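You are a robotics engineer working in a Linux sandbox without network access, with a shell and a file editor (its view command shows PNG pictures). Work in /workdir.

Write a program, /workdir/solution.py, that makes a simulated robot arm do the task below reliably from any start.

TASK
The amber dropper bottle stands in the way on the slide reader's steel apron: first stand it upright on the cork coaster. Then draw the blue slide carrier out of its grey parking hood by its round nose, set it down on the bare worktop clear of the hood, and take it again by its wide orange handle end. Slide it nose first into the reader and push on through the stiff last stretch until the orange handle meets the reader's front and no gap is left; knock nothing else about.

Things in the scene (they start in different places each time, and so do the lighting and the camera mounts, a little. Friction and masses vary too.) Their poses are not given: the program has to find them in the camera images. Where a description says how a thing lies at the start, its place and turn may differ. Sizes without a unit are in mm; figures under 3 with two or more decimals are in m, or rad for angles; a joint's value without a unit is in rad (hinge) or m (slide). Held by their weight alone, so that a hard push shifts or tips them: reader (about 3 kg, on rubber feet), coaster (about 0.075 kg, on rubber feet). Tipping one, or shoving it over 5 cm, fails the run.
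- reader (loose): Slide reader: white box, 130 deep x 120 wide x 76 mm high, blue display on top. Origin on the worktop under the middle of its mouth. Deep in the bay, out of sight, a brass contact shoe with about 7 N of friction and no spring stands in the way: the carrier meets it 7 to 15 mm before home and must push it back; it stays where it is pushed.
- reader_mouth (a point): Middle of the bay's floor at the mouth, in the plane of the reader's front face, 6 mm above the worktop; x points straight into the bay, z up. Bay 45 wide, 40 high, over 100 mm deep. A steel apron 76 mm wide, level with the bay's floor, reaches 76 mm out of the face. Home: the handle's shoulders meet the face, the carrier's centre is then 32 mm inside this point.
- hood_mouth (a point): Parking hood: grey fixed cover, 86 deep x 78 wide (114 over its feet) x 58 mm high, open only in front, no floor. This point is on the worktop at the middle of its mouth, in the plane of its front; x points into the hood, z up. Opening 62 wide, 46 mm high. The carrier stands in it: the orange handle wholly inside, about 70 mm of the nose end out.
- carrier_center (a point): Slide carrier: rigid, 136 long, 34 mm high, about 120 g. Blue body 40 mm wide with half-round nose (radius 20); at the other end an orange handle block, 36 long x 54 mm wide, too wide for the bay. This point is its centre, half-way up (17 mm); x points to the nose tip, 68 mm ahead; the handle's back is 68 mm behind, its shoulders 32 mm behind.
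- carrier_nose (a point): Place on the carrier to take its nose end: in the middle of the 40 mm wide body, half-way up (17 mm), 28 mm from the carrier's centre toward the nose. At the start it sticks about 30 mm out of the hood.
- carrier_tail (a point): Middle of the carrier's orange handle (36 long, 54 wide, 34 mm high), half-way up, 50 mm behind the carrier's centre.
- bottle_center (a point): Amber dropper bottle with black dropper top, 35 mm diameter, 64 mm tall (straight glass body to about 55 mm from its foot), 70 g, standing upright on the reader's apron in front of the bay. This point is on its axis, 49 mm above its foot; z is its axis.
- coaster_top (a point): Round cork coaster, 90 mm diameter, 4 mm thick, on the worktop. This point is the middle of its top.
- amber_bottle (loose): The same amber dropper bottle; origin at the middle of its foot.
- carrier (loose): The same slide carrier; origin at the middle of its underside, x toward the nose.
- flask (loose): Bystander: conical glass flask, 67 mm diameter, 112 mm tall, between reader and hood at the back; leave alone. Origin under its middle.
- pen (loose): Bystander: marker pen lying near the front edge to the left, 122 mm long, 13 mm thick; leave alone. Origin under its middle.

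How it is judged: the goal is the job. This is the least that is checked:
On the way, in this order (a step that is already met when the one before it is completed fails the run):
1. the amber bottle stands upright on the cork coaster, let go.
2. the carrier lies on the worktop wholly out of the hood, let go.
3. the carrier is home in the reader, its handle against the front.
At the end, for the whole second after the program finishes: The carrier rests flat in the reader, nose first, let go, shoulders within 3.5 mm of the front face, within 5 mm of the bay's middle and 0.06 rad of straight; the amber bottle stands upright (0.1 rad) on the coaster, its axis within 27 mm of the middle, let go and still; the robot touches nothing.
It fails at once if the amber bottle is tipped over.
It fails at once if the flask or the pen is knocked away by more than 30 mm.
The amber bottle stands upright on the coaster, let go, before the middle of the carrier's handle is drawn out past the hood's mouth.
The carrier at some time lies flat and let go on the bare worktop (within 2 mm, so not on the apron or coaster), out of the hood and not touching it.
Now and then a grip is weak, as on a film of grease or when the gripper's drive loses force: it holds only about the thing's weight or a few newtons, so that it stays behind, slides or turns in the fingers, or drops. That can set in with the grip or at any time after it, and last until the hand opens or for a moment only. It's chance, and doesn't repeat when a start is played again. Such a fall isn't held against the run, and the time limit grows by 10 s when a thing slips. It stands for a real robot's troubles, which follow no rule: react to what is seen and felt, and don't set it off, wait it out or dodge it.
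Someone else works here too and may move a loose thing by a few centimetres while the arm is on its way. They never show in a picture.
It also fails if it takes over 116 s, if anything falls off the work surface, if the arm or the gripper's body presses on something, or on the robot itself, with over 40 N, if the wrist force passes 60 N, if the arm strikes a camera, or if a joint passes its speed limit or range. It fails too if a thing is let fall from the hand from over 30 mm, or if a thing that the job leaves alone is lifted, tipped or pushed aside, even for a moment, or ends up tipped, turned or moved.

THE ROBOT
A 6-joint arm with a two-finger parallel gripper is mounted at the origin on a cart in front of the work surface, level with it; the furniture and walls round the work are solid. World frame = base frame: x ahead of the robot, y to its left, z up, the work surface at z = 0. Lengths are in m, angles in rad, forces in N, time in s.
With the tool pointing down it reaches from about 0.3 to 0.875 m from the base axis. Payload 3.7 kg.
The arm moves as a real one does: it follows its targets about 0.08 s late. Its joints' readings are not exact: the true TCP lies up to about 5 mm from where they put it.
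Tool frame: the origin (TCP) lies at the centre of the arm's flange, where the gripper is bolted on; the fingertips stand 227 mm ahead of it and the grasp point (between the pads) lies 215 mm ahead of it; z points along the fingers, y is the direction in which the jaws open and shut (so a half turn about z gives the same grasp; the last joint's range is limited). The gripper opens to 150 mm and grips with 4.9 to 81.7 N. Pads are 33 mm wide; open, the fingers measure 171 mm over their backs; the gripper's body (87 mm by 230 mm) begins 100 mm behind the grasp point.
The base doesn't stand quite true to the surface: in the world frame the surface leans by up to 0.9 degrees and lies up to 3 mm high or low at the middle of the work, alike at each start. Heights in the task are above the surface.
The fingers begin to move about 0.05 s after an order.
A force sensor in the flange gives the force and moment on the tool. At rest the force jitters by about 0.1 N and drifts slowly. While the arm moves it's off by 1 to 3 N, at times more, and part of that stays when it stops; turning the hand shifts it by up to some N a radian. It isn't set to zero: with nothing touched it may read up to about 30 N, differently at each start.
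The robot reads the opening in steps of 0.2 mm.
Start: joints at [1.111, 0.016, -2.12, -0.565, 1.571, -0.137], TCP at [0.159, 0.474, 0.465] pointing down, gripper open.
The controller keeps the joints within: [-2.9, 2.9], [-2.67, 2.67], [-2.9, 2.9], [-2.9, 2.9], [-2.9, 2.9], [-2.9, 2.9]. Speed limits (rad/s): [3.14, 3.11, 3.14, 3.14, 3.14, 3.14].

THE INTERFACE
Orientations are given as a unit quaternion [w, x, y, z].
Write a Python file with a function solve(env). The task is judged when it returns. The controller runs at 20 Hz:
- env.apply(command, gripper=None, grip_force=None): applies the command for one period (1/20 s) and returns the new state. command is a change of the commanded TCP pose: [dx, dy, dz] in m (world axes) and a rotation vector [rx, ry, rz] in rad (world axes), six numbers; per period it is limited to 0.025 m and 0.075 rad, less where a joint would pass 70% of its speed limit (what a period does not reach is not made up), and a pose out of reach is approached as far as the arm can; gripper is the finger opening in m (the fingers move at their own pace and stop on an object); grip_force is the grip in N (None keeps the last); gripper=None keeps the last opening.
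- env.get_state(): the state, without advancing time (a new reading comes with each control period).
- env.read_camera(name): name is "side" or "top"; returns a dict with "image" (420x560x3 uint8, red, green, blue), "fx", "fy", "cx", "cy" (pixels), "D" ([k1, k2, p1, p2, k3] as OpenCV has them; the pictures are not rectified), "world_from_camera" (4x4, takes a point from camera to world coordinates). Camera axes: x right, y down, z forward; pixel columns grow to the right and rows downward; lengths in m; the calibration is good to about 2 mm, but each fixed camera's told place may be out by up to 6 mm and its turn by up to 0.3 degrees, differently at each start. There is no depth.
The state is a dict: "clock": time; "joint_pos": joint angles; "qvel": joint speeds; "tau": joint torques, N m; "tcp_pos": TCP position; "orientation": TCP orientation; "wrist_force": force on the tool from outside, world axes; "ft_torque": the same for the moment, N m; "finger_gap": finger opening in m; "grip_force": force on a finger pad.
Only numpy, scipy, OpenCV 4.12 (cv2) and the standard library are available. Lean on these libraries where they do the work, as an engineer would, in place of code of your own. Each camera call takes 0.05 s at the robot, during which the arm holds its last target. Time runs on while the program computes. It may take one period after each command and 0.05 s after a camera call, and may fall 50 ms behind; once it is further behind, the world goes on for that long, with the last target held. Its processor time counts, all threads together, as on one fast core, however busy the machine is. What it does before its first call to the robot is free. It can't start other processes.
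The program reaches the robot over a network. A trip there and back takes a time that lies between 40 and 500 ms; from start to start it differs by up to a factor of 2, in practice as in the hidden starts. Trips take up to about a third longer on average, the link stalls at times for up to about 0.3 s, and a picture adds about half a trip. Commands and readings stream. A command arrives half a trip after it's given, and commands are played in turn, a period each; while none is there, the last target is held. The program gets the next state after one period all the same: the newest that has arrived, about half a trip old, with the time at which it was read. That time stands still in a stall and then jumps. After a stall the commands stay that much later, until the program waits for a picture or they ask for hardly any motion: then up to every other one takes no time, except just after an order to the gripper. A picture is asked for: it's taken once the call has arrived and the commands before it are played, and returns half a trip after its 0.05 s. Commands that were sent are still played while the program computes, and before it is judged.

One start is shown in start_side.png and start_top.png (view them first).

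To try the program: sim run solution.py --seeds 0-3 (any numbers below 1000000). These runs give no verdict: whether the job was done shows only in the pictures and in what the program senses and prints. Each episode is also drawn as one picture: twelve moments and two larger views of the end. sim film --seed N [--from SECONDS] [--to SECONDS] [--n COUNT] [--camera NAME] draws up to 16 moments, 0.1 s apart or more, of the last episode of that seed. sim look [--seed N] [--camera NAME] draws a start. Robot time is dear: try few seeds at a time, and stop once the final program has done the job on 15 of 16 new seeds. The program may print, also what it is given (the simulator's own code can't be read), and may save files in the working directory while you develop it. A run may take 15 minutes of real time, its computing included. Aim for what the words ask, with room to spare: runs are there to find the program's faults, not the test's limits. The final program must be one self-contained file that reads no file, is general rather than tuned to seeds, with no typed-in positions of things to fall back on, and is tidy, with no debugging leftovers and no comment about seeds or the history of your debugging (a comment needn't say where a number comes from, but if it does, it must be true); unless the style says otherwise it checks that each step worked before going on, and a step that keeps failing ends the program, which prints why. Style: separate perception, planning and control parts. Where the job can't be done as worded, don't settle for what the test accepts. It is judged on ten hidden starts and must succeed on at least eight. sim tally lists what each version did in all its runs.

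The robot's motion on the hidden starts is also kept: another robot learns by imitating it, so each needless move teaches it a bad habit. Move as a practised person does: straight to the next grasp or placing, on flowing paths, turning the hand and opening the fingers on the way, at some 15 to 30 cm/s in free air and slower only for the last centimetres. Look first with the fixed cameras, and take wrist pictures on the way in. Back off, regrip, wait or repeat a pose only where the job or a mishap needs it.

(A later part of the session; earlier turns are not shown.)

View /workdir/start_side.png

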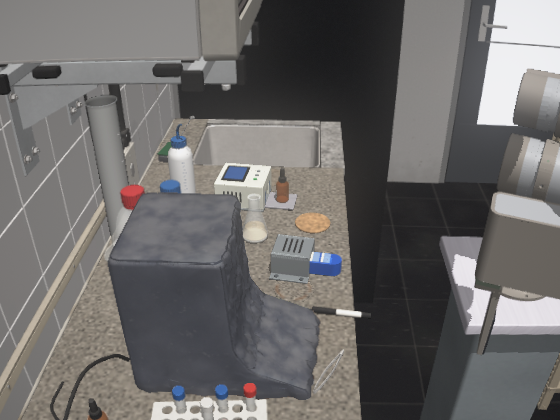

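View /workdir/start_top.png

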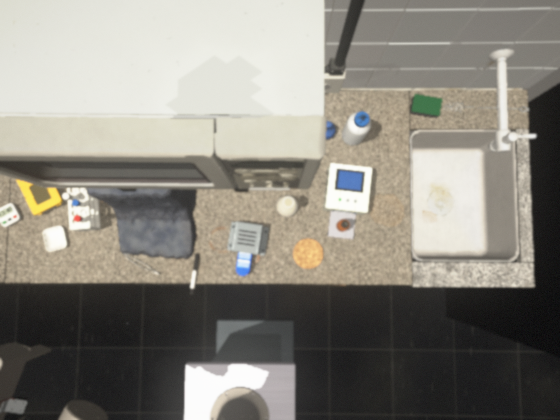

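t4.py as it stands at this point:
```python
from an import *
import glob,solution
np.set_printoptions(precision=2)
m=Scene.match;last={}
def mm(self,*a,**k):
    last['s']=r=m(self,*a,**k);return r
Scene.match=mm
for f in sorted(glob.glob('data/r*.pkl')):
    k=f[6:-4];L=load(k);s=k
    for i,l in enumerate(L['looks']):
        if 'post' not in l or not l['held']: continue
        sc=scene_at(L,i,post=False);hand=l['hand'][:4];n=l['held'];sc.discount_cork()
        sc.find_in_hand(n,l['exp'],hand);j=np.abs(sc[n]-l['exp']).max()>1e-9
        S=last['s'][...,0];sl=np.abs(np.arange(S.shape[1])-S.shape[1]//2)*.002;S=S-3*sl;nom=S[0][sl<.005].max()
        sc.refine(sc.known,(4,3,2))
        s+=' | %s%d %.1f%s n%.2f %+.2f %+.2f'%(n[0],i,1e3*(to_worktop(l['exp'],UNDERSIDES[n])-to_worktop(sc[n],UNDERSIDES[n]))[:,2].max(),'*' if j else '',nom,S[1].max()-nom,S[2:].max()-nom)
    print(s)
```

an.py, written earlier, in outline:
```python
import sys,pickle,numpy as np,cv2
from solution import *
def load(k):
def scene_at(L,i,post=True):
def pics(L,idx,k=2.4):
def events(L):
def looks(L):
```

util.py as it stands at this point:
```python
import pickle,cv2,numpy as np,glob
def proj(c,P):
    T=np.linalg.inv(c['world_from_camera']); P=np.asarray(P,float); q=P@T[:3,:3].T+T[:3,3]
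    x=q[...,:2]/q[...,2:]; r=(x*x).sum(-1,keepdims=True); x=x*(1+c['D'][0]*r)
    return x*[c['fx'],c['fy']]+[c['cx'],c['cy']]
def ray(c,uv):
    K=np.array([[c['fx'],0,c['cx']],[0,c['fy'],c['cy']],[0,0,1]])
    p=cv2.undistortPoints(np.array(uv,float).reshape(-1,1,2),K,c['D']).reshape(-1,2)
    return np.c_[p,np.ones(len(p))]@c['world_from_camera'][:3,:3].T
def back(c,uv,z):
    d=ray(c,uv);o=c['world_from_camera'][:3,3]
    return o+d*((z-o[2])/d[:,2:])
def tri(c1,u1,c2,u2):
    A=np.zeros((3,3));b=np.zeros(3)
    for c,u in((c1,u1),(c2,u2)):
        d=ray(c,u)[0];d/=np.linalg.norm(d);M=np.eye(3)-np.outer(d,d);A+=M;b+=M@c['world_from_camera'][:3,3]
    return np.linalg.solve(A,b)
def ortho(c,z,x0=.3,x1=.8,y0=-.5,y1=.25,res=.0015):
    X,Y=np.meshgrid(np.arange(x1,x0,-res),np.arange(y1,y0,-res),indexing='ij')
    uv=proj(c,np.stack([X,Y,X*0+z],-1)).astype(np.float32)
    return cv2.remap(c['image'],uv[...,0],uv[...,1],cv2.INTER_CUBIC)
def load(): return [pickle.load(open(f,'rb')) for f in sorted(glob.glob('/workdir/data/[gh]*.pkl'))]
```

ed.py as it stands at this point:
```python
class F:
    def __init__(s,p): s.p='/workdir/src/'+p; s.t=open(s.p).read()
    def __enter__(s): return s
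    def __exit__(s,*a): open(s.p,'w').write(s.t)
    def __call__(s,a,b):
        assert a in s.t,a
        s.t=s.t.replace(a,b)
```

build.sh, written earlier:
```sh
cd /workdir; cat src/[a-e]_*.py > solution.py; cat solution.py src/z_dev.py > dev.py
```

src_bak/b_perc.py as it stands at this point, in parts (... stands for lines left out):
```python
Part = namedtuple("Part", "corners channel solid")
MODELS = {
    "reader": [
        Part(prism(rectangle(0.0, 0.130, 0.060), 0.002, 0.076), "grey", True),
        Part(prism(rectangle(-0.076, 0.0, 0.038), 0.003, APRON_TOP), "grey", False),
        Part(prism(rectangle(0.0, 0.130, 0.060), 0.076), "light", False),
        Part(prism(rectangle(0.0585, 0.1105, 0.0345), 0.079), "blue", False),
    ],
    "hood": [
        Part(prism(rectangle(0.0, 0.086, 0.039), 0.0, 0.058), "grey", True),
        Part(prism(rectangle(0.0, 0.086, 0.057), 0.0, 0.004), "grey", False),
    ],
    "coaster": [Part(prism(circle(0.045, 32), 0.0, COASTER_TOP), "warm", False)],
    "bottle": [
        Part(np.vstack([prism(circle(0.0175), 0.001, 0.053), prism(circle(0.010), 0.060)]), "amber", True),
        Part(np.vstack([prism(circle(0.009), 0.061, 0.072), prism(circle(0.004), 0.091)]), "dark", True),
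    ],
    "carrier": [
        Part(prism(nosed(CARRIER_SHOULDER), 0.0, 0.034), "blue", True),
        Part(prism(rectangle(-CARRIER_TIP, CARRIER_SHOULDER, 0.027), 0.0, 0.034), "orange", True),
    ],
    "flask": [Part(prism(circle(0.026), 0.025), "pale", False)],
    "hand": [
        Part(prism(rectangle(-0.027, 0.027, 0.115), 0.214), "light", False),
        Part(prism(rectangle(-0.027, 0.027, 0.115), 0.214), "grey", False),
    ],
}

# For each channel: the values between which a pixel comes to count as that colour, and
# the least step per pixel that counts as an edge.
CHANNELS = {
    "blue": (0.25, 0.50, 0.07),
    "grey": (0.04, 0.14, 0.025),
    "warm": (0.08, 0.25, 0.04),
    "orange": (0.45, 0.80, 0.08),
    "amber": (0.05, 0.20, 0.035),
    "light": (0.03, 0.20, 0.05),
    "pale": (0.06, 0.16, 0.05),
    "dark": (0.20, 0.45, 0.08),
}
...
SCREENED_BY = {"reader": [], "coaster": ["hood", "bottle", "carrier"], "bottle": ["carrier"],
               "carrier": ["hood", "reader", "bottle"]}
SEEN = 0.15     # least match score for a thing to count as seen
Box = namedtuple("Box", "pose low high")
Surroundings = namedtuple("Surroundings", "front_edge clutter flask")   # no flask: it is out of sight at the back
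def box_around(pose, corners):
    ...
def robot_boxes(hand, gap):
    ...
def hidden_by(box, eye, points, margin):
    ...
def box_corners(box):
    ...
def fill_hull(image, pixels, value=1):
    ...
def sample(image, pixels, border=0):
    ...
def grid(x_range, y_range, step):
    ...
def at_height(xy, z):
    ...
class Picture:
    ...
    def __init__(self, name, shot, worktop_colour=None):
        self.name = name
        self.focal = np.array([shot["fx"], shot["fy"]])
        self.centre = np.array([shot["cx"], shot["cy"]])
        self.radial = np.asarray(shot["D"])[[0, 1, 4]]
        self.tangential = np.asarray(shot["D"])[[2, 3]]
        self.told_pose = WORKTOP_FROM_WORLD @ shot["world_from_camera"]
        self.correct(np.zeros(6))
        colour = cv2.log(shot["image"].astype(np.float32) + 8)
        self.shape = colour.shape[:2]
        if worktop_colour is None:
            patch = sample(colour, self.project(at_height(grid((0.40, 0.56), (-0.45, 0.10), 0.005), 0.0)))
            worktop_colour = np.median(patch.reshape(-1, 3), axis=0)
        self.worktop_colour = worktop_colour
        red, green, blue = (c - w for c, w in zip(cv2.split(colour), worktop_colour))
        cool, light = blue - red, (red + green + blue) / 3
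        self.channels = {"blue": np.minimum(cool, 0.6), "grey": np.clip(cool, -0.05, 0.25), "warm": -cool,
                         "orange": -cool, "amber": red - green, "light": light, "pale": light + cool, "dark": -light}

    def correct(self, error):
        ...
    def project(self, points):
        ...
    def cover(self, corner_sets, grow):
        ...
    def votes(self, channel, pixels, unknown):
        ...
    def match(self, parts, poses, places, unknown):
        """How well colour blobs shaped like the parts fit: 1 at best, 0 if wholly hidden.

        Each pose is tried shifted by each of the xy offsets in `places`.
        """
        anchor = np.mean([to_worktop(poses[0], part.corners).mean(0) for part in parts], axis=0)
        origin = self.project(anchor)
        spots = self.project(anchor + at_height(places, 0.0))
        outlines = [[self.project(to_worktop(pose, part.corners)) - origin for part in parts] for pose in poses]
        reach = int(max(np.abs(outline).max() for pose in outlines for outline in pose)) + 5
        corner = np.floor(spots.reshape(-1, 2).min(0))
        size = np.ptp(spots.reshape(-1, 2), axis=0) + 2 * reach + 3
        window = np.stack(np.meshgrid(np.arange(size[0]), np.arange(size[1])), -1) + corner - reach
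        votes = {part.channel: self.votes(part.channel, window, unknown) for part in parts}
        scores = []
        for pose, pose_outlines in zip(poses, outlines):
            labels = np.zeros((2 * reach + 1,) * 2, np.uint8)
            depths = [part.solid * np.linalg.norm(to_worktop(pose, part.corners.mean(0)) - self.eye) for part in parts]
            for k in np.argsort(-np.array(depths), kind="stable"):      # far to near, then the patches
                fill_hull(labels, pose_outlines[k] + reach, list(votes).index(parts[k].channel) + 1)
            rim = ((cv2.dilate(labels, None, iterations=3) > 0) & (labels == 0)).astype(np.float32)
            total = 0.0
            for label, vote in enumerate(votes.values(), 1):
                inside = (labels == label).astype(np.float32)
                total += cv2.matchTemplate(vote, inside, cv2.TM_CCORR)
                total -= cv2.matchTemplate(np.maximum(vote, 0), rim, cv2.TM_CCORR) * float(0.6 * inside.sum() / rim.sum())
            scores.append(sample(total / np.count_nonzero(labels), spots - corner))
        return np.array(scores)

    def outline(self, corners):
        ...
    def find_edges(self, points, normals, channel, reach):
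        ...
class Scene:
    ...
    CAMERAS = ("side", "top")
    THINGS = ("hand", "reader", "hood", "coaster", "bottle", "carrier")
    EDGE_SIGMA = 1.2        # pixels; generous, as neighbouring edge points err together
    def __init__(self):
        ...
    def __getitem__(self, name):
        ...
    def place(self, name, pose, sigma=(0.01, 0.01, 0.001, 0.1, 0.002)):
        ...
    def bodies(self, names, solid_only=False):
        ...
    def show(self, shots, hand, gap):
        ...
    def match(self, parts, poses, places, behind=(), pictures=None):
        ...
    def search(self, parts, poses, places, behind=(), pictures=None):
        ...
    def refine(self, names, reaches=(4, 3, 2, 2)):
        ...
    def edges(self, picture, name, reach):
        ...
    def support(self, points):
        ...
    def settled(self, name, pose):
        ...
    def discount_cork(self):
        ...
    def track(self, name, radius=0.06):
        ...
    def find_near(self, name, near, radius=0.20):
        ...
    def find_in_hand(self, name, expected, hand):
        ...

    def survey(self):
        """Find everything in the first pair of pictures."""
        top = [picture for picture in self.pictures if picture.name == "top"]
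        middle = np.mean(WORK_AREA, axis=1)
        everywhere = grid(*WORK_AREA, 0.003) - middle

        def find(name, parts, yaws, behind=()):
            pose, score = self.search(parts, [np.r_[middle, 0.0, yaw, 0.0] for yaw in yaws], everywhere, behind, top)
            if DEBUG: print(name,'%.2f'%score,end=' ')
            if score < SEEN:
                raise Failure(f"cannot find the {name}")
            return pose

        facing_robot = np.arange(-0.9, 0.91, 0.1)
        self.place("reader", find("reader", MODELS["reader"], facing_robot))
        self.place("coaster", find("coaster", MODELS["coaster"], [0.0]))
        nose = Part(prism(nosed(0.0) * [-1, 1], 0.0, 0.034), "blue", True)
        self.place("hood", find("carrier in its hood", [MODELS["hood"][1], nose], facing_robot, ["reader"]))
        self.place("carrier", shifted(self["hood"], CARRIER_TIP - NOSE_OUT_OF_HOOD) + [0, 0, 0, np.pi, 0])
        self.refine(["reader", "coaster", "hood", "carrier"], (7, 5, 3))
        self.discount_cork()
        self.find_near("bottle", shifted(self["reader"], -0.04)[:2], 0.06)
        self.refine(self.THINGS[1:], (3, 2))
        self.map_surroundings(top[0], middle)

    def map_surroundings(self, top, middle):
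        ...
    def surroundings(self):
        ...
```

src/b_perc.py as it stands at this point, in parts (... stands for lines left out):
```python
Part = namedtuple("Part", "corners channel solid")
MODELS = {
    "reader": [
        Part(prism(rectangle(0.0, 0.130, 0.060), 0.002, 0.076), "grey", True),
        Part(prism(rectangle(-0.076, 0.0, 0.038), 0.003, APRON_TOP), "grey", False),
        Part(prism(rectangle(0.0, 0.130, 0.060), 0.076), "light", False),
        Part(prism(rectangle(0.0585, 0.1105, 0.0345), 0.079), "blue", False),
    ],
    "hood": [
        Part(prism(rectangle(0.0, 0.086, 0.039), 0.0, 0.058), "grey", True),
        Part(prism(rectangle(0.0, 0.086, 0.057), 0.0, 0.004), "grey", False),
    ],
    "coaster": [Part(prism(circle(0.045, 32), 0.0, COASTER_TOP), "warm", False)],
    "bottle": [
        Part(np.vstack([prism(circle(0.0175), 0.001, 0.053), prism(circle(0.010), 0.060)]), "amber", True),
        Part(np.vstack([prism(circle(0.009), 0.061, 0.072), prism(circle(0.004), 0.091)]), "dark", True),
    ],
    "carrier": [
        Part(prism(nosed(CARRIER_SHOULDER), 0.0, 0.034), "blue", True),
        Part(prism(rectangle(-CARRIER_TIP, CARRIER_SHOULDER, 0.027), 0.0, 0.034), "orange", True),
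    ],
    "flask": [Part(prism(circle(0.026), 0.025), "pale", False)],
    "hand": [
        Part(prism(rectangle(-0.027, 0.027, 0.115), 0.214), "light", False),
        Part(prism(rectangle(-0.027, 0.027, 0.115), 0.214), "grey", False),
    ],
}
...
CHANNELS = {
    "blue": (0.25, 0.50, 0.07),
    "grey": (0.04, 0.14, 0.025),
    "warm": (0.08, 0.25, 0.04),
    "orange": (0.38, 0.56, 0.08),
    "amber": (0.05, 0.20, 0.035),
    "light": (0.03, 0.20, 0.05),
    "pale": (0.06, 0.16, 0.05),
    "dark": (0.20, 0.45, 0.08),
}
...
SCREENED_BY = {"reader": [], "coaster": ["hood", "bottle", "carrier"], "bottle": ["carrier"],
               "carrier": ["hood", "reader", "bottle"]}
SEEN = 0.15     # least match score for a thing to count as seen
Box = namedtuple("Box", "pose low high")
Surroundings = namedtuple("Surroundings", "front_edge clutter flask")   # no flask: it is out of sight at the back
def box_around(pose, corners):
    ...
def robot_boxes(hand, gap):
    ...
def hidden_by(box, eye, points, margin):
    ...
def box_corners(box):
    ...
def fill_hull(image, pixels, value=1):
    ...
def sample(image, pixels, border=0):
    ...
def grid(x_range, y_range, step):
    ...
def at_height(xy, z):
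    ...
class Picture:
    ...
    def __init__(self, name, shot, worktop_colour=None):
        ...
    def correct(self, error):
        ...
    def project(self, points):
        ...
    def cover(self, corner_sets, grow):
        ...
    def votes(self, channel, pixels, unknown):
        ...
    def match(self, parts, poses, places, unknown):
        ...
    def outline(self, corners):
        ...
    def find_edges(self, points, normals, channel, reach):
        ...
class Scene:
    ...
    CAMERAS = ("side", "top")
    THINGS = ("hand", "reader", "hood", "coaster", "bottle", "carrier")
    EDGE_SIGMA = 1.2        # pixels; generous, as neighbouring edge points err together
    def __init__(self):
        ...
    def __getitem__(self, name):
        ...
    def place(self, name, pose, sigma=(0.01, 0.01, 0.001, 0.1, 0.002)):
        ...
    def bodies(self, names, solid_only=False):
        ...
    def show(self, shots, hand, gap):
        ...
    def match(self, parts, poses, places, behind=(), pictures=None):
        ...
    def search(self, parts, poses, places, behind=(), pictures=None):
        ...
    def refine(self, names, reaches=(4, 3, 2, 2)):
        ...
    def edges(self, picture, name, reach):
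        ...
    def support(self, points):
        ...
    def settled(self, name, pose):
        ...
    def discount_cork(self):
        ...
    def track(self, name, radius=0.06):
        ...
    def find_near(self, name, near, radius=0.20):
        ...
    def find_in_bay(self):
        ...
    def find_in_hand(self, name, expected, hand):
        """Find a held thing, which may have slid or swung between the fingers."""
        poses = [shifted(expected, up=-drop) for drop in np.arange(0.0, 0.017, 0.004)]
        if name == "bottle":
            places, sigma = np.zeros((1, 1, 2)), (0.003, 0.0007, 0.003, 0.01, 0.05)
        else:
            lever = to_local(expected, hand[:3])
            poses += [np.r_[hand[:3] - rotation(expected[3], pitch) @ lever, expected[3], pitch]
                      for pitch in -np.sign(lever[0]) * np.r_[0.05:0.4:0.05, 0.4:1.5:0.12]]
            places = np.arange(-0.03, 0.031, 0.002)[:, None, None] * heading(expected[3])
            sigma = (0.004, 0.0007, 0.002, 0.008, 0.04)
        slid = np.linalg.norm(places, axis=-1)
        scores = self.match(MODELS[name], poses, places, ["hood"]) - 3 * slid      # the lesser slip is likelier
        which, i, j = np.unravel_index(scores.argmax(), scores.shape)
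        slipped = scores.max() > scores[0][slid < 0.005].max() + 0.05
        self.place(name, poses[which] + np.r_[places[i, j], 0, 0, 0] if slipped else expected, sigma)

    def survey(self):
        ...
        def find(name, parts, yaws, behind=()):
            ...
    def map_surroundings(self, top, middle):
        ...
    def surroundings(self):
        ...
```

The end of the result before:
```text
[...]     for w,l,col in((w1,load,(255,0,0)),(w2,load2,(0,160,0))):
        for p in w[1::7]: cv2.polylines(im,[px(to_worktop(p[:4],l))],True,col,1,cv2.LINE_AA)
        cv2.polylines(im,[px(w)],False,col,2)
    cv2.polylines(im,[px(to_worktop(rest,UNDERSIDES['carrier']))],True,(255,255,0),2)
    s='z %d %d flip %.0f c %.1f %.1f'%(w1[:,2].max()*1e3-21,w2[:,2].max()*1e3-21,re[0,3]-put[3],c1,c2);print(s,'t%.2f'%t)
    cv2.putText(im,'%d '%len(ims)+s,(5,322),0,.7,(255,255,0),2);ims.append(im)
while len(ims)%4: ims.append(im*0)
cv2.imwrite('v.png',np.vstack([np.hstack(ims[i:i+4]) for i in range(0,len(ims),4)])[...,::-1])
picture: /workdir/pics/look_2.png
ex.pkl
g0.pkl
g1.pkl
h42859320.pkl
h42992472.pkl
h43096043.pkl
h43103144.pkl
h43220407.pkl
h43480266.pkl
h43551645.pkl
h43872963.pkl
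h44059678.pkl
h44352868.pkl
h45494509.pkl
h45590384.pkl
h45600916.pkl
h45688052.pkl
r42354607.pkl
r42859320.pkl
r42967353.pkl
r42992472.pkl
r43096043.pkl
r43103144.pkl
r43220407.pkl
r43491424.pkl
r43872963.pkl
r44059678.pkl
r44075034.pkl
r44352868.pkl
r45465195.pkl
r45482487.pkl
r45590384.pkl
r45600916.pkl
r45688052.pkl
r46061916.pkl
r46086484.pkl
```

```bash
cd /workdir && python3 an.py 42967353 6 7 8 9 | grep "^[0-9]" | cut -c1-200; python3 t4.py | grep 42967353; cp v.png v2.png; python3 - <<'E'
from an import *
L=load('46061916');l=L['looks'][0]
cv2.imwrite('v.png',np.hstack([cv2.resize(l['shots']['top']['image'][100:330,120:420],None,fx=3,fy=3,interpolation=cv2.INTER_CUBIC),cv2.resize(l['shots']['side']['image'][90:320,180:400],None,fx=3,fy=3,interpolation=cv2.INTER_CUBIC)])[...,::-1])
sc=Scene();sc.show(l['shots'],l['hand'],.15);sc.survey()
for n in sc.THINGS: print(n,sc[n]*1e3)
E
```

View /workdir/v2.png

View /workdir/v.png

```text
1 t=5.1 2 reader [-0.3  5.2 -0. ] coaster [-0.2  5.2] bottle [-0.1  5.3] carrier [ 0.1  5.  -0.2] hand [ 0.  -0.5  2.5  0.9]
2 t=7.6 1 reader [ 0.4 -0.2 -0.2] coaster [ 0.4 -0.2] bottle(held) [-1.6  0.  -0.9  0.  -2.3] carrier [ 0.4 -0.3 -0.8] hand [-0.1  0.  -0.3  0.1]
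3 t=11.8 2 reader [-0.4  2.   0.2] coaster [-0.4  2.2] bottle [ 2.  -0.2] carrier [-0.5  2.2 -1. ] hand [ 0.4 -1.   2.4 -0.9]
4 t=15.3 1 reader [-0.3  0.1  0.3] coaster [-0.4  0.1] bottle [-0.4  0. ] carrier(held) [-0.  -0.1 -0.9 -0.1 -3.6] hand [ 0.6 -0.3  1.1 -0.8]
5 t=19.1 2 reader [ 0.2 -0.2  0.2] coaster [ 0.1 -0.3] bottle [ 0.2 -0.2] carrier [ 1.4 -2.  -3.1] hand [-1.   0.5  2.2 -0.4]
6 t=22.8 2 reader [ 0.   0.1 -0.1] coaster [ 0.1 -0. ] bottle [ 0.1 -0. ] carrier [ 0.1 -0.2 -0.7] hand [-0.5  0.2  2.4  0. ]
7 t=25.1 1 reader [ 0.1 -0.  -0. ] coaster [ 0.  -0.1] bottle [ 0.1 -0.1] carrier(held) [-19.5   0.  -25.6  -0.1 484.5] hand [-0.1  0.1 -0.6  0.1]
8 t=26.6 2 reader [0.1 0.  0. ] coaster [ 0.1 -0. ] bottle [ 0.1 -0. ] carrier(held) [  7.   -0.1   2.5  -0.1 -12.7] hand [-0.4  0.1  1.1 -0.1]
9 t=28.4 2 reader [ 0.   0.1 -0.1] coaster [0.1 0. ] bottle [0.1 0. ] carrier [  1.1 -12.5 -10.8] hand [-0.4  0.   1.1  0.1]
10 t=30.1 1 reader [ 0. -0. -0.] coaster [ 0. -0.] bottle [ 0. -0.] carrier(held) [-19.3   0.  -25.5  -0.1 484.6] hand [-0.1  0.1 -0.7  0.1]
11 t=31.3 2 reader [0.  0.1 0. ] coaster [0.1 0. ] bottle [0.1 0. ] carrier(held) [  8.2  -0.1   2.6  -0.6 -14.6] hand [-0.4  0.   1.3  0.2]
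12 t=33.1 2 reader [-0.   0.3 -0. ] coaster [0.  0.2] bottle [0.  0.2] carrier [ 0.8 -9.1 -3.8] hand [-0.4  0.   0.8  0.1]
13 t=34.7 1 reader [ 0.  -0.  -0.1] coaster [ 0.  -0.1] bottle [ 0.  -0.1] carrier(held) [-20.7  -0.  -25.3  -0.1 484.6] hand [-0.2  0.2 -1.7  0.6]
14 t=35.9 2 reader [ 0. -0. -0.] coaster [ 0.1 -0.1] bottle [ 0.1 -0.1] carrier(held) [  4.1  -0.    2.9  -0.2 -10.7] hand [-0.4 -0.   1.1  0.2]
15 t=37.9 2 reader [-0.   0.1 -0. ] coaster [0. 0.] bottle [0. 0.] carrier [  2.1 -17.2  -6.4] hand [-0.4 -0.   1.6  0.1]
16 t=39.8 1 reader [ 0. -0. -0.] coaster [ 0. -0.] bottle [ 0. -0.] carrier(held) [-19.2  -0.  -25.5  -0.1 484.5] hand [-0.2  0.1 -1.2  0.3]
17 t=40.9 2 reader [ 0.   0.1 -0. ] coaster [0. 0.] bottle [0. 0.] carrier(held) [  5.7  -0.    2.4  -0.3 -10.2] hand [-0.3 -0.1  1.3  0.2]
18 t=42.7 2 reader [-0.   0.1 -0. ] coaster [0. 0.] bottle [0. 0.] carrier [  0.9 -13.2 -12.8] hand [-0.4 -0.1  0.6  0. ]
19 t=44.3 1 reader [ 0.  -0.  -0.1] coaster [ 0. -0.] bottle [ 0. -0.] carrier(held) [-19.6  -0.  -25.6  -0.2 484.1] hand [-0.1  0.1 -1.2  0.5]
20 t=45.4 2 reader [-0.   0.1  0. ] coaster [-0.  0.] bottle [-0.  0.] carrier(held) [  7.9  -0.    2.7  -0.5 -14.3] hand [-0.2 -0.2  1.8 -0.2]
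21 t=47.3 2 reader [-0.   0.  -0.1] coaster [0. 0.] bottle [-0.  0.] carrier [  0.6 -11.5 -12.8] hand [-0.3  0.   0.4  0.6]
42967353 | b2 1.0 n0.11 -0.01 -0.04 | c4 1.2 n0.38 +0.00 +0.01 | c7 57.2* n0.33 +0.02 +0.27 | c8 1.8* n0.67 +0.03 +0.08 | c10 57.2* n0.33 +0.02 +0.30 | c11 2.4* n0.71 +0.01 +0.06 | c13 56.9* n0.35 +0.03 +0.27 | c14 0.0* n0.66 +0.05 +0.09 | c16 57.1* n0.34 +0.02 +0.28 | c17 1.1* n0.72 +0.01 +0.06 | c19 57.2* n0.36 +0.03 +0.26 | c20 2.2* n0.71 +0.02 +0.07
hand [ 162.2  474.   252.1 1248.     0. ]
reader [ 516.5 -296.4   -0.4 -225.6   -0.1]
hood [460.8 202.8  -0.1 -53.3   0.1]
coaster [ 450.6 -167.7    0.6    6.2   -0. ]
bottle [ 480.5 -293.4    5.9    2.1   -0. ]
carrier [ 457.   203.2    0.  3041.6    0. ]
```

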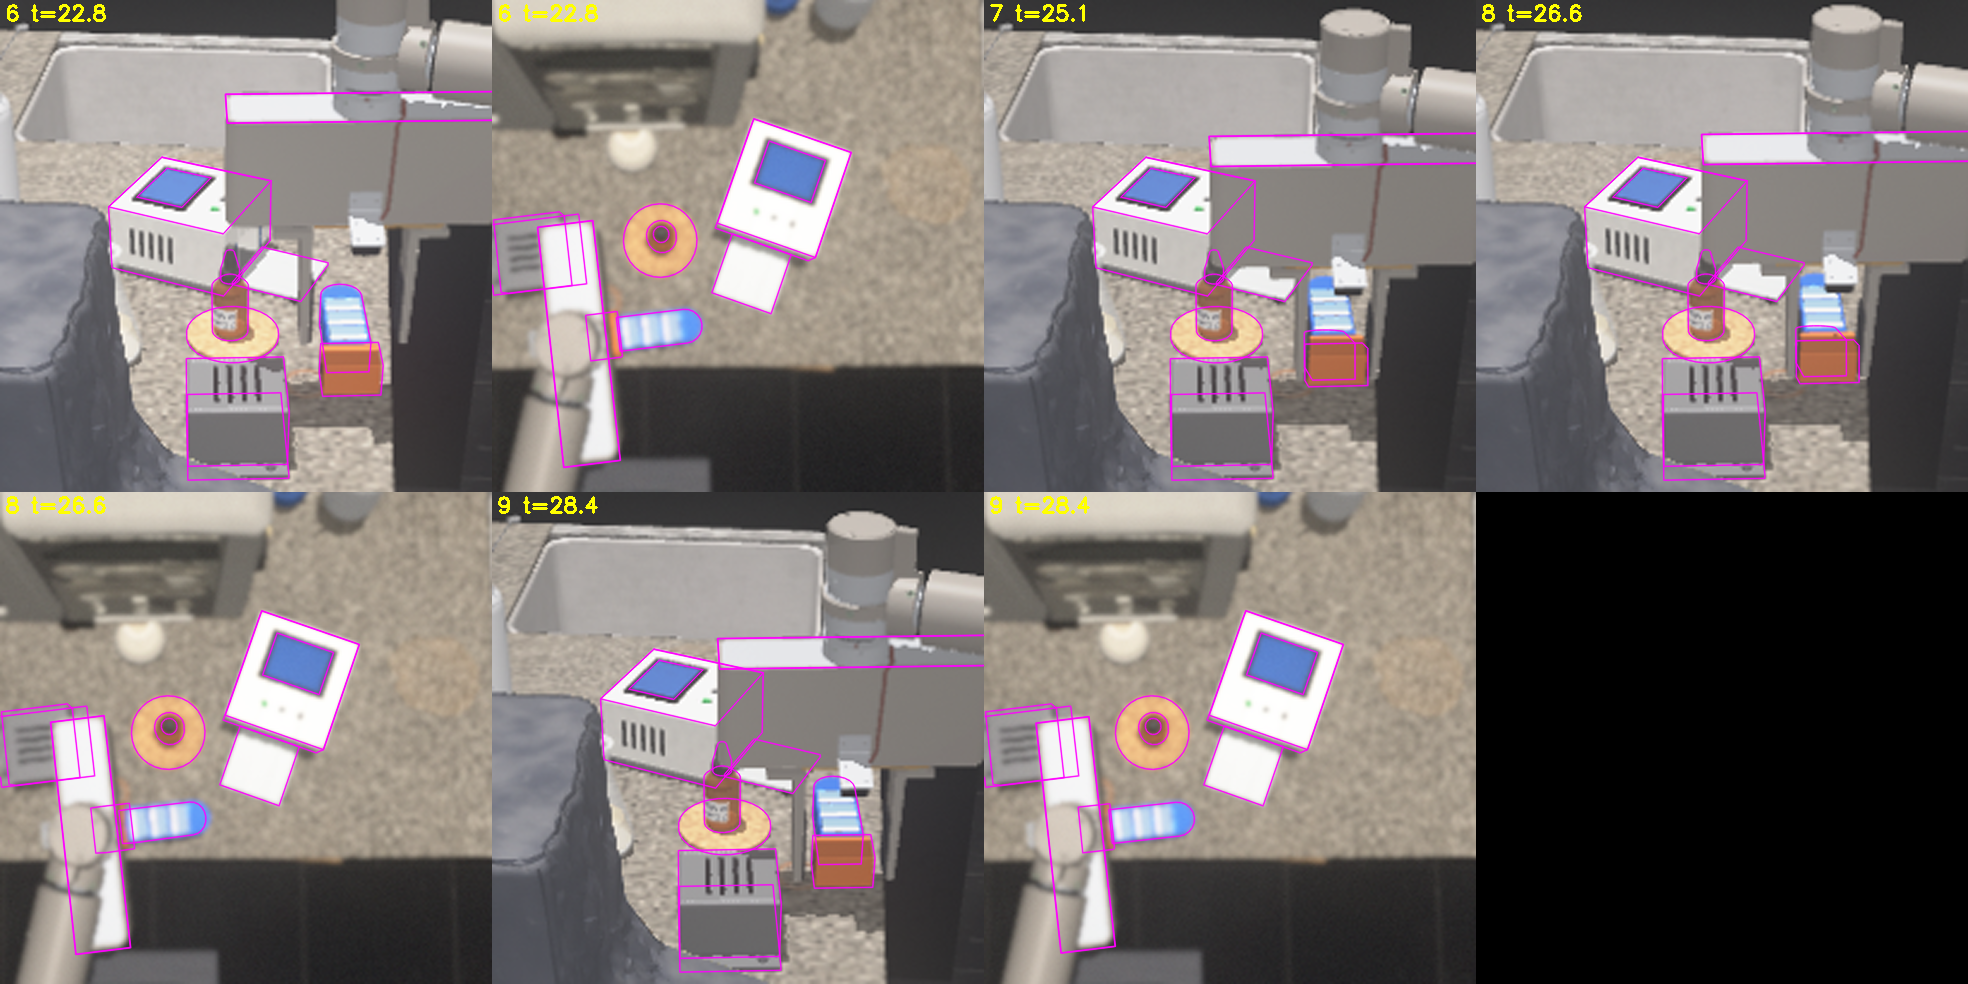

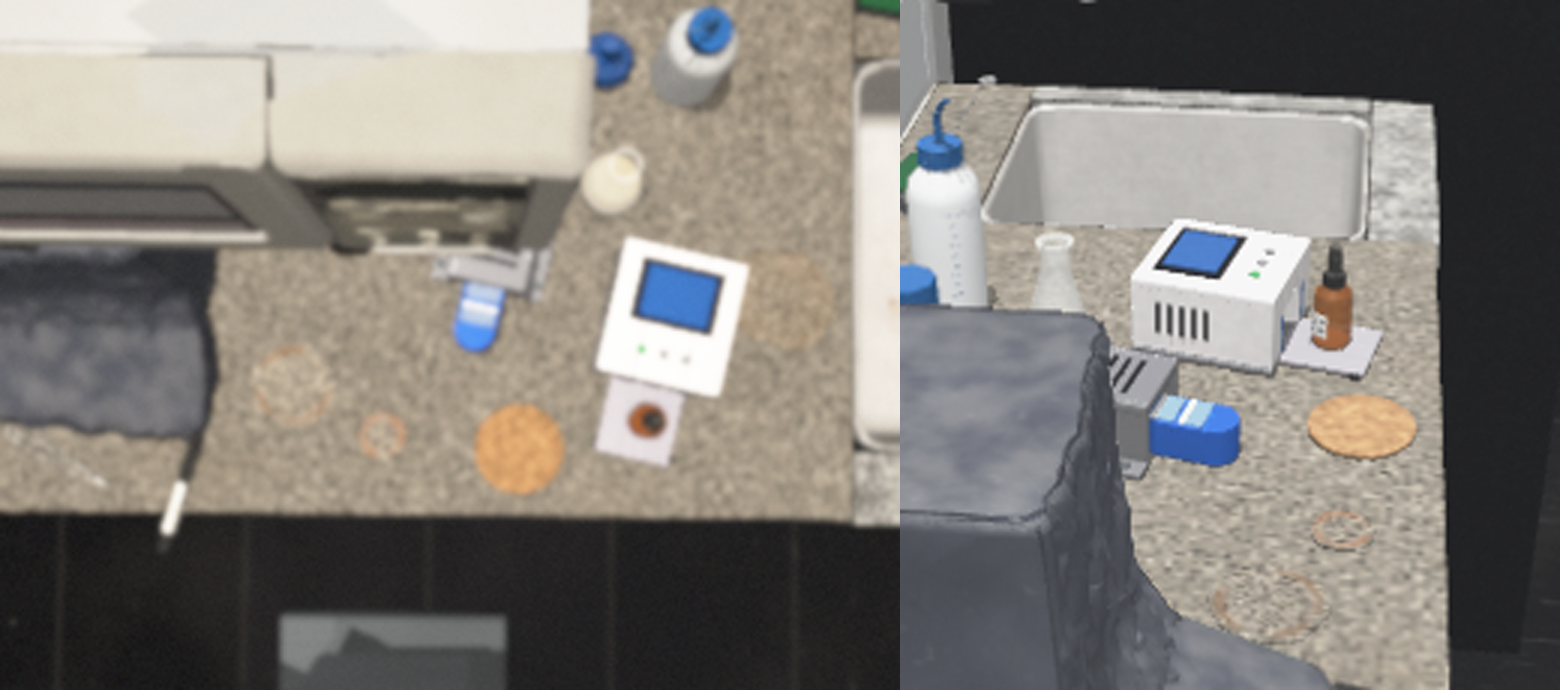

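```bash
cd /workdir && mkdir -p starts && cat > cap.py <<'E'
import pickle
def solve(env):
    s={n:env.read_camera(n) for n in('side','top')}
    pickle.dump(s,open('/workdir/starts/%08d.pkl'%(abs(s['top']['world_from_camera'][0,3])*1e8),'wb'))
    print('%08d'%(abs(s['top']['world_from_camera'][0,3])*1e8))
E
sim run cap.py --seeds 300-339 | grep -E "^seed.*ran|^    [0-9]" | paste - - | awk '{print $2,$NF}' | tr '\n' ' '; python3 - <<'E'
import util,pickle,glob
from an import *
for d in util.load():
    s={n:d[n][0] for n in('side','top')};pickle.dump(s,open('starts/%08d.pkl'%(abs(s['top']['world_from_camera'][0,3])*1e8),'wb'))
for f in glob.glob('data/r*.pkl'):
    pickle.dump(load(f[6:-4])['looks'][0]['shots'],open('starts/'+f[6:],'wb'))
print(len(glob.glob('starts/*')))
s=pickle.load(open('starts/46061916.pkl','rb'));ims=[]
for n in s:
    p=Picture(n,s[n]);print(n,p.eye);im=cv2.resize(s[n]['image'],None,fx=1.8,fy=1.8,interpolation=cv2.INTER_CUBIC)
    for c in (prism(ANALYSER,0,ANALYSER_HEIGHT),prism(rectangle(.535,.9,.38)+[0,.25],.5,.52)):
        cv2.polylines(im,[cv2.convexHull((p.project(c)*1.8).astype(np.int32))],True,(255,0,255),1)
    ims.append(im)
cv2.imwrite('v.png',np.hstack(ims)[...,::-1])
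E
```

View /workdir/v.png

```text
300: 42854404 301: 43232124 302: 44397254 303: 44372634 304: 42453504 305: 43088161 306: 44609640 307: 45309052 308: 43577837 309: 45884022 310: 42518142 311: 44468079 312: 43218118 313: 42187012 314: 42683120 315: 45068611 316: 42333197 317: 45176630 318: 43681888 319: 42706284 320: 44372220 321: 43660478 322: 42676558 323: 42755864 324: 44697161 325: 43085773 326: 43304733 327: 42430255 328: 43302957 329: 42200127 330: 44832861 331: 44635072 332: 45660243 333: 42969281 334: 46480630 335: 42457186 336: 42355941 337: 43504383 338: 45501140 339: 42656862 62
side [0.5 1.  0.8]
top [ 0.5 -0.1  1.4]
```

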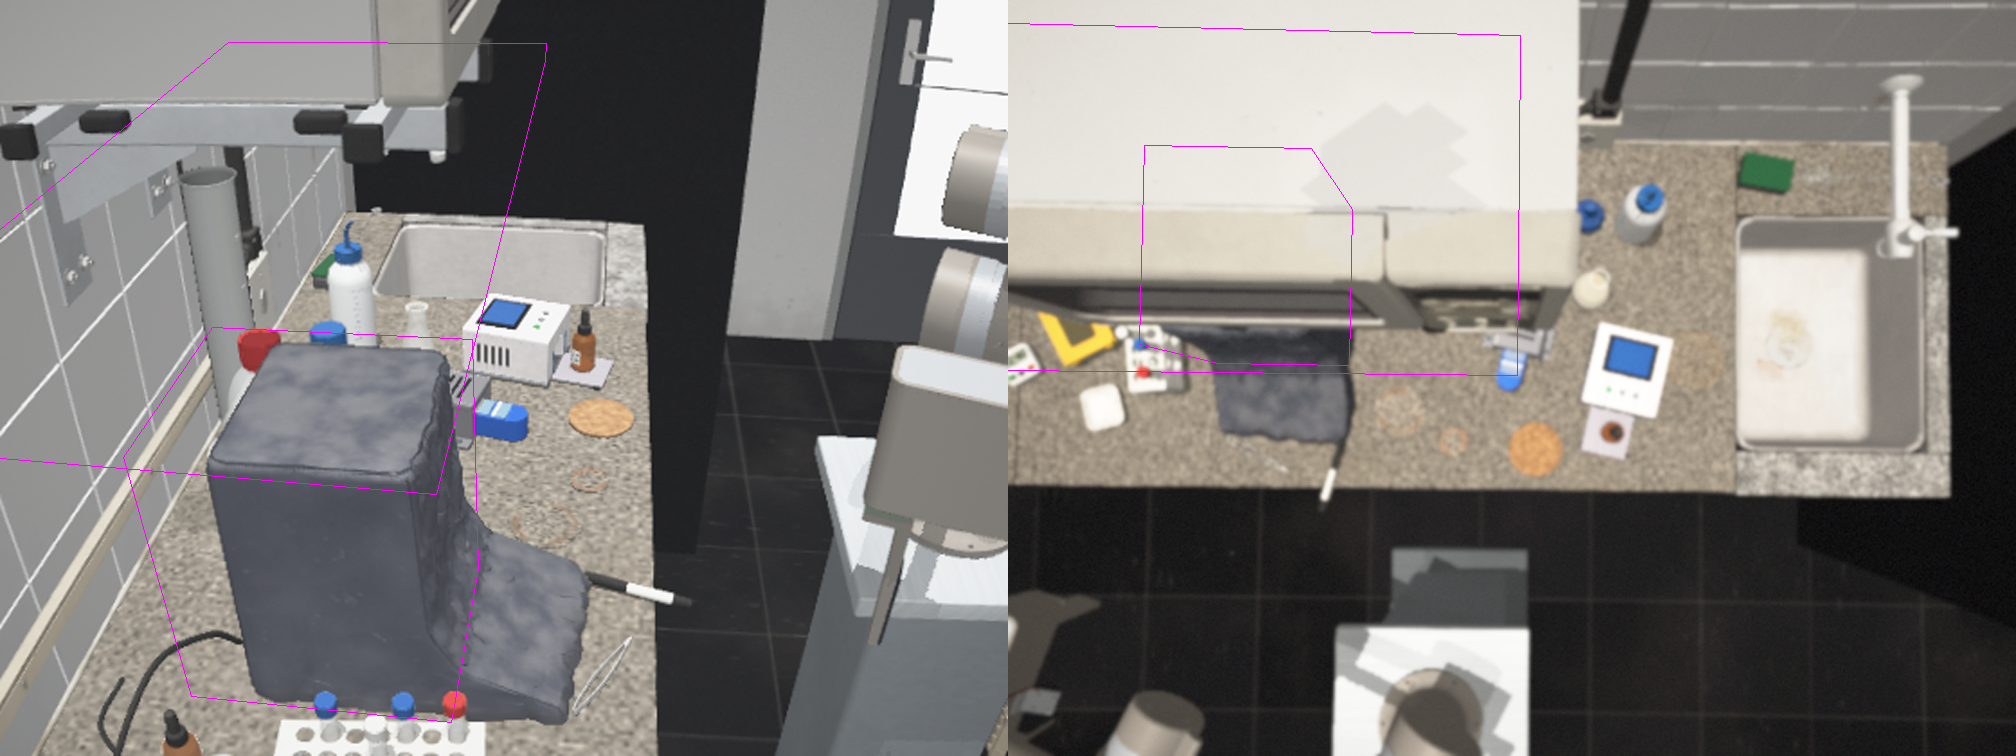

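```bash
cd /workdir && cat > tsurv.py <<'E'
from an import *
import glob,time,solution
np.set_printoptions(precision=2)
se=Scene.search;log=[]
def s2(self,*a,**k):
    r=se(self,*a,**k);log.append(r[1]);return r
Scene.search=s2
res={};ims=[]
for f in sorted(glob.glob('starts/*')):
    shots=pickle.load(open(f,'rb'));log.clear();t=time.process_time()
    sc=Scene();sc.show(shots,np.array([.158,.474,.25,1.25,0]),.15)
    try: sc.survey()
    except Failure as e: print(f,e);continue
    t=time.process_time()-t
    c=to_local(sc['hood'],sc['carrier'][:3])*1e3
    print(f[7:15],np.array(log),'hood %4.0f %4.0f %5.2f'%(*sc['hood'][:2]*1e3,sc['hood'][3]),'carrier in hood %5.1f %5.1f %6.3f'%(*c[:2],wrap(sc['carrier'][3]-sc['hood'][3]-np.pi)),'bottle',(to_local(sc['reader'],sc['bottle'][:3])*1e3).round()[:2],'flask',sc.mapped.flask is not None,'t%.2f'%t)
    p=sc.pictures[1];o=np.array([205,135]);k=1.6
    im=cv2.resize(shots['top']['image'][o[1]:o[1]+140,o[0]:o[0]+180],None,fx=k,fy=k,interpolation=cv2.INTER_CUBIC)
    for b in sc.bodies(sc.THINGS[1:]): cv2.polylines(im,[cv2.convexHull((((p.project(b)-o+.5)*k-.5)*16).astype(np.int32))],True,(255,0,255),1,cv2.LINE_AA,4)
    cv2.putText(im,f[7:15],(3,14),0,.5,(255,255,0),1);ims.append(im)
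while len(ims)%32: ims.append(im*0)
for j in (0,32): cv2.imwrite('s%d.png'%j,np.vstack([np.hstack(ims[j+i:j+i+4*2][:8]) for i in range(0,32,8)])[...,::-1])
E
python3 tsurv.py > old.txt; awk '{print}' old.txt | cut -c1-150 | awk 'NR<=62' | sort -k7 -n | tail -14
python3 - <<'E'
from ed import F
with F('b_perc.py') as r:
    r('''    "blue": (0.25, 0.50, 0.07),
''','''    "blue": (0.05, 0.50, 0.07),
    "deep blue": (0.35, 0.80, 0.07),
''')
    r('''{"blue": np.minimum(cool, 0.6), "grey": np.clip(cool, -0.05, 0.25), "warm": -cool,
                         "orange": -cool, "amber": red - green, "light": light, "pale": light + cool, "dark": -light}''',
    '''{"blue": np.minimum(cool, 0.6), "deep blue": cool, "grey": np.clip(cool, -0.05, 0.25),
                         "warm": -cool, "orange": -cool, "amber": red - green,
                         "light": light, "pale": light + cool, "dark": -light}''')
    r('''        scores = []
''','''        scores, area = [], None
''')
    r('''            scores.append(sample(total / np.count_nonzero(labels), spots - corner))
''','''            area = area or np.count_nonzero(labels)     # the same for all poses, lest small ones be favoured
            scores.append(sample(total / area, spots - corner))
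''')
    r('''            poses += [np.r_[hand[:3] - rotation(expected[3], pitch) @ lever, expected[3], pitch]
                      for pitch in -np.sign(lever[0]) * np.r_[0.05:0.4:0.05, 0.4:1.5:0.12]]
''','''            swung = [np.r_[hand[:3] - rotation(expected[3], pitch) @ lever, expected[3], pitch]
                     for pitch in -np.sign(lever[0]) * np.r_[0.05:0.4:0.05, 0.4:1.5:0.12]]
            poses += [pose for pose in swung if to_worktop(pose, UNDERSIDES[name])[:, 2].min() > -0.008]
''')
    a=r.t.index('        def find(name, parts');b=r.t.index('        self.place("carrier", shifted(self["hood"]')
    r.t=r.t[:a]+'''        def find(name, parts, yaws, places=everywhere, behind=(), pictures=top):
            pose, score = self.search(parts, [np.r_[middle, 0.0, yaw, 0.0] for yaw in yaws], places, behind, pictures)
            if score < SEEN:
                raise Failure(f"cannot find the {name}")
            return pose

        facing_robot = np.arange(-0.9, 0.91, 0.1)
        self.place("reader", find("reader", MODELS["reader"], facing_robot))
        self.place("coaster", find("coaster", MODELS["coaster"], [0.0]))
        nose = Part(prism(nosed(0.0) * [-1, 1], 0.0, 0.034), "deep blue", True)
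        mouth = find("carrier's nose", [nose], [-0.3, 0.0, 0.3], behind=["reader"], pictures=self.pictures)
        near_mouth = grid((-0.03, 0.031), (-0.03, 0.031), 0.002) + mouth[:2] - middle
        self.place("hood", find("hood", [MODELS["hood"][1], nose._replace(channel="blue")], facing_robot, near_mouth))
'''+r.t[b:]
E
sh build.sh; python3 tsurv.py > new.txt; cat new.txt | cut -c1-150
```

```text
43302957 [0.75 0.94 0.79 0.84] hood  523  -58  0.11 carrier in hood   0.2   0.6 -0.014 bottle [-40.  -9.] flask True t1.10
42333197 [0.77 0.92 0.86 0.96] hood  527   57 -0.15 carrier in hood   1.3   0.9  0.004 bottle [-47.   9.] flask True t1.34
43577837 [0.73 0.93 0.8  0.73] hood  527  -46  0.14 carrier in hood   1.3  -0.1 -0.011 bottle [-32.   1.] flask True t0.95
43504383 [0.72 0.94 0.75 0.83] hood  528   10  0.19 carrier in hood  -5.3  -0.6  0.005 bottle [-52.  -7.] flask True t1.06
43232124 [0.71 0.93 0.75 1.25] hood  529 -120 -0.23 carrier in hood  -6.6  -0.4 -0.005 bottle [-32.   2.] flask True t0.92
45494509 [0.74 0.93 0.73 0.74] hood  529  -72 -0.09 carrier in hood  -5.5   1.3 -0.003 bottle [-37.  -2.] flask False t1.36
45600916 [0.76 0.92 0.78 0.64] hood  536   27  0.16 carrier in hood   1.9   0.0 -0.017 bottle [-47.  -3.] flask False t1.42
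45068611 [0.72 0.91 0.8  0.98] hood  539   42  0.19 carrier in hood  -0.6  -0.6 -0.004 bottle [-51.  -8.] flask False t1.60
43103144 [0.77 0.93 0.69 0.83] hood  603   39  0.10 carrier in hood  -1.9   0.3  0.004 bottle [-39.   4.] flask True t1.02
42200127 [0.63 0.91 0.72 0.93] hood  604   -6  0.21 carrier in hood  -4.6  -0.0 -0.005 bottle [-38.  -5.] flask True t1.50
44372634 [0.73 0.93 0.66 0.93] hood  608   41  0.17 carrier in hood  -4.2  -0.0 -0.021 bottle [-38.  -1.] flask True t1.04
44352868 [0.74 0.93 0.53 0.86] hood  613 -150  0.17 carrier in hood  -2.4   0.9  0.008 bottle [-40.   6.] flask True t1.10
44832861 [0.72 0.92 0.55 1.11] hood  615  -73 -0.17 carrier in hood  -6.5   0.0 -0.037 bottle [-43.   0.] flask True t1.32
44397254 [0.67 0.46 0.55 0.85] hood  619   43  0.10 carrier in hood   3.7   1.6  0.017 bottle [-46. -11.] flask True t1.03
42187012 [0.78 0.92 0.48 0.76 0.93] hood  510   35  0.10 carrier in hood  -5.5   0.8 -0.025 bottle [-40.  10.] flask False t1.19
42200127 [0.64 0.91 0.58 0.76 0.93] hood  604   -6  0.21 carrier in hood  -4.6  -0.1 -0.006 bottle [-38.  -5.] flask True t1.67
42333197 [0.78 0.92 0.79 0.87 0.96] hood  527   57 -0.15 carrier in hood   1.3   0.9  0.004 bottle [-47.   9.] flask True t1.77
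42354607 [0.7  0.92 0.45 0.82 0.67] hood  502 -108  0.21 carrier in hood   0.2  -0.4  0.004 bottle [-39.   1.] flask True t1.63
42355941 [0.76 0.93 0.51 0.78 0.78] hood  508   14 -0.23 carrier in hood  -3.1  -0.4  0.001 bottle [-36.   2.] flask False t1.45
42430255 [0.79 0.94 0.63 0.83 1.01] hood  486   -9  0.08 carrier in hood  -0.7   0.9 -0.011 bottle [-39.  -2.] flask True t1.46
42453504 [0.71 0.96 0.47 0.78 1.01] hood  463   48  0.12 carrier in hood  -3.0   0.2 -0.023 bottle [-44. -13.] flask True t1.38
42457186 [0.63 0.93 0.6  0.77 1.26] hood  509  -29 -0.04 carrier in hood  -5.8  -0.2 -0.009 bottle [-40.  -2.] flask True t1.55
42518142 [0.76 0.93 0.56 0.79 1.06] hood  496  -51  0.09 carrier in hood  -2.4  -0.3 -0.007 bottle [-39.   6.] flask True t1.75
42656862 [0.68 0.91 0.49 0.8  0.95] hood  485   29  0.02 carrier in hood  -1.1   0.6 -0.012 bottle [-36.   8.] flask True t1.48
42676558 [0.73 0.92 0.73 0.79 1.06] hood  495   44 -0.01 carrier in hood   0.1   0.5  0.004 bottle [-36.   3.] flask True t1.66
42683120 [0.71 0.93 0.52 0.85 1.03] hood  514 -125 -0.11 carrier in hood   2.8   0.3  0.023 bottle [-37.   6.] flask True t1.79
42706284 [0.72 0.93 0.66 0.81 0.95] hood  494  -16  0.10 carrier in hood   1.3   0.2  0.005 bottle [-32.  -9.] flask True t1.81
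42755864 [0.69 0.92 0.57 0.79 1.15] hood  506   11  0.23 carrier in hood  -5.1   0.5 -0.036 bottle [-43.  -1.] flask True t1.63
42854404 [0.75 0.93 0.59 0.8  0.76] hood  515   13  0.10 carrier in hood  -0.9   0.5 -0.029 bottle [-39.   7.] flask True t1.90
42859320 [0.73 0.96 0.45 0.78 1.03] hood  471   -1  0.23 carrier in hood  -4.6   0.3  0.003 bottle [-36. -11.] flask True t1.83
42967353 [0.77 0.92 0.65 0.75 0.8 ] hood  477   42  0.11 carrier in hood  -5.8   0.8  0.005 bottle [-51.  -7.] flask True t1.56
42969281 [0.76 0.94 0.7  0.84 0.97] hood  499   20  0.04 carrier in hood   1.6  -0.4  0.019 bottle [-40.   3.] flask True t1.60
42992472 [0.75 0.86 0.58 0.76 0.7 ] hood  606   45 -0.06 carrier in hood  -6.1   0.5 -0.014 bottle [-49.  -9.] flask True t1.78
43085773 [0.78 0.95 0.79 0.8  0.85] hood  514   -5 -0.05 carrier in hood  -2.9   0.8 -0.012 bottle [-51.  -9.] flask False t1.54
43088161 [0.7  0.94 0.4  0.76 1.16] hood  476  -40  0.01 carrier in hood  -4.6   0.4 -0.010 bottle [-47. -13.] flask True t1.73
43096043 [0.74 0.76 0.7  0.81 1.05] hood  514  -38 -0.23 carrier in hood  -4.9   1.1 -0.017 bottle [-43.  11.] flask True t1.55
43103144 [0.78 0.93 0.77 0.71 0.83] hood  603   39  0.10 carrier in hood  -1.9   0.3  0.003 bottle [-39.   4.] flask True t1.59
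43218118 [0.77 0.95 0.46 0.84 0.91] hood  510  -42  0.05 carrier in hood   3.5   0.8 -0.016 bottle [-43.  -5.] flask True t1.83
43220407 [0.76 0.92 0.57 0.86 0.78] hood  520  -15 -0.19 carrier in hood   3.2   0.1 -0.006 bottle [-40.  -6.] flask True t1.74
43232124 [0.71 0.93 0.6  0.79 1.25] hood  529 -120 -0.23 carrier in hood  -6.6  -0.3 -0.004 bottle [-32.   1.] flask True t1.75
43302957 [0.76 0.94 0.49 0.82 0.84] hood  524  -58  0.11 carrier in hood   0.2   0.6 -0.014 bottle [-40.  -9.] flask True t1.58
43304733 [0.72 0.94 0.64 0.8  0.95] hood  471  -93  0.03 carrier in hood  -2.7  -0.4 -0.006 bottle [-41.   7.] flask True t1.67
43480266 [0.71 0.91 0.67 0.8  1.01] hood  502   48 -0.07 carrier in hood  -1.5   2.0  0.008 bottle [-40.  10.] flask False t1.59
43491424 [0.69 0.91 0.66 0.86 0.78] hood  495   32 -0.06 carrier in hood   3.8   0.4 -0.008 bottle [-42. -14.] flask False t1.74
43504383 [0.72 0.94 0.65 0.79 0.83] hood  528   10  0.19 carrier in hood  -5.3  -0.6  0.005 bottle [-52.  -7.] flask True t1.79
43551645 [0.76 0.93 0.59 0.79 0.95] hood  481   26  0.22 carrier in hood  -4.2   1.0 -0.009 bottle [-48.   6.] flask False t1.80
43577837 [0.73 0.93 0.68 0.83 0.73] hood  527  -45  0.14 carrier in hood   1.3  -0.1 -0.009 bottle [-32.   1.] flask True t1.77
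43660478 [0.77 0.93 0.69 0.8  1.15] hood  463   38 -0.17 carrier in hood  -2.8   0.5 -0.005 bottle [-40. -11.] flask True t1.90
43681888 [0.68 0.92 0.31 0.81 0.65] hood  487   10 -0.01 carrier in hood   1.1   1.5  0.015 bottle [-46.   5.] flask True t1.73
43872963 [0.76 0.93 0.67 0.83 1.03] hood  478   49 -0.08 carrier in hood   0.5   0.3  0.016 bottle [-52.  10.] flask True t1.63
44059678 [0.73 0.95 0.58 0.79 1.17] hood  513   44 -0.24 carrier in hood  -4.3  -0.4 -0.010 bottle [-38.  -7.] flask True t1.78
44075034 [0.72 0.91 0.52 0.78 1.02] hood  510   46  0.08 carrier in hood   1.2   0.1  0.003 bottle [-43.  10.] flask True t1.78
44352868 [0.74 0.93 0.22 0.56 0.86] hood  613 -150  0.17 carrier in hood  -2.4   0.9  0.007 bottle [-40.   6.] flask True t1.77
44372220 [0.73 0.92 0.47 0.83 1.03] hood  483  -86  0.15 carrier in hood  -1.7   0.7  0.025 bottle [-35.  -8.] flask True t1.86
44372634 [0.74 0.93 0.65 0.7  0.93] hood  608   41  0.17 carrier in hood  -4.2  -0.0 -0.020 bottle [-38.  -1.] flask True t1.80
44397254 [0.68 0.46 0.64 0.57 0.85] hood  619   43  0.10 carrier in hood   3.7   1.6  0.015 bottle [-46. -11.] flask True t1.61
44468079 [0.64 0.94 0.57 0.81 0.9 ] hood  493 -112 -0.21 carrier in hood  -4.4  -0.4  0.011 bottle [-46. -11.] flask True t1.89
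44609640 [0.74 0.93 0.58 0.76 0.95] hood  507   53 -0.24 carrier in hood  -6.5  -0.1  0.006 bottle [-44. -11.] flask True t1.80
44635072 [0.75 0.93 0.64 0.77 0.83] hood  517   22  0.12 carrier in hood  -5.3   0.2 -0.023 bottle [-47.  -8.] flask True t1.79
44697161 [0.72 0.43 0.69 0.84 1.  ] hood  543   45  0.15 carrier in hood   4.0   0.5 -0.020 bottle [-47.  -8.] flask True t1.73
44832861 [0.73 0.92 0.64 0.58 1.11] hood  615  -73 -0.17 carrier in hood  -6.5   0.0 -0.036 bottle [-43.   0.] flask True t1.48
45068611 [0.73 0.91 0.73 0.83 0.98] hood  539   42  0.19 carrier in hood  -0.6  -0.6 -0.004 bottle [-51.  -8.] flask False t1.76
45176630 [0.71 0.95 0.71 0.81 0.71] hood  472    7 -0.10 carrier in hood   2.2   1.6 -0.005 bottle [-48.   0.] flask True t1.87
45309052 [0.72 0.93 0.53 0.79 1.  ] hood  479 -102  0.17 carrier in hood  -3.6  -1.0  0.008 bottle [-42. -10.] flask True t1.68
45465195 [0.77 0.96 0.62 0.84 0.84] hood  491   -5 -0.05 carrier in hood  -0.4  -0.8 -0.008 bottle [-46.   5.] flask False t1.78
45482487 [0.78 0.95 0.59 0.79 1.18] hood  478   14  0.11 carrier in hood  -0.7   1.1 -0.016 bottle [-35. -13.] flask True t1.69
45494509 [0.75 0.93 0.57 0.8  0.74] hood  529  -72 -0.09 carrier in hood  -5.4   1.3 -0.003 bottle [-37.  -2.] flask False t1.46
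45501140 [0.76 0.93 0.63 0.83 1.1 ] hood  479  -78 -0.21 carrier in hood   0.3  -0.1  0.001 bottle [-51.  -2.] flask True t1.89
45590384 [0.79 0.93 0.57 0.83 1.12] hood  469    3 -0.17 carrier in hood   1.2   0.2  0.010 bottle [-42.  -7.] flask True t1.71
45600916 [0.76 0.92 0.62 0.83 0.64] hood  536   27  0.16 carrier in hood   1.9  -0.0 -0.018 bottle [-47.  -3.] flask False t1.87
45660243 [0.71 0.93 0.69 0.83 1.05] hood  515  -48 -0.01 carrier in hood   3.1   1.1  0.010 bottle [-34.   6.] flask True t1.81
45688052 [0.69 0.95 0.55 0.85 1.  ] hood  464   26 -0.16 carrier in hood   3.3   0.7  0.005 bottle [-43.   6.] flask True t1.41
45884022 [0.7  0.92 0.53 0.78 0.77] hood  482   36  0.17 carrier in hood  -4.1   0.1  0.002 bottle [-36.  -2.] flask False t1.45
46061916 [0.79 0.91 0.59 0.43 1.05] hood  610 -133 -0.22 carrier in hood -25.2   0.2  0.002 bottle [-36.  -5.] flask True t1.61
46086484 [0.75 0.53 0.5  0.84 1.17] hood  502   40  0.04 carrier in hood   3.6  -0.3 -0.006 bottle [-36.  -1.] flask False t1.50
46480630 [0.72 0.95 0.69 0.8  1.12] hood  464  -30 -0.03 carrier in hood   1.2   0.8 -0.011 bottle [-35.  -3.] flask True t1.60
```

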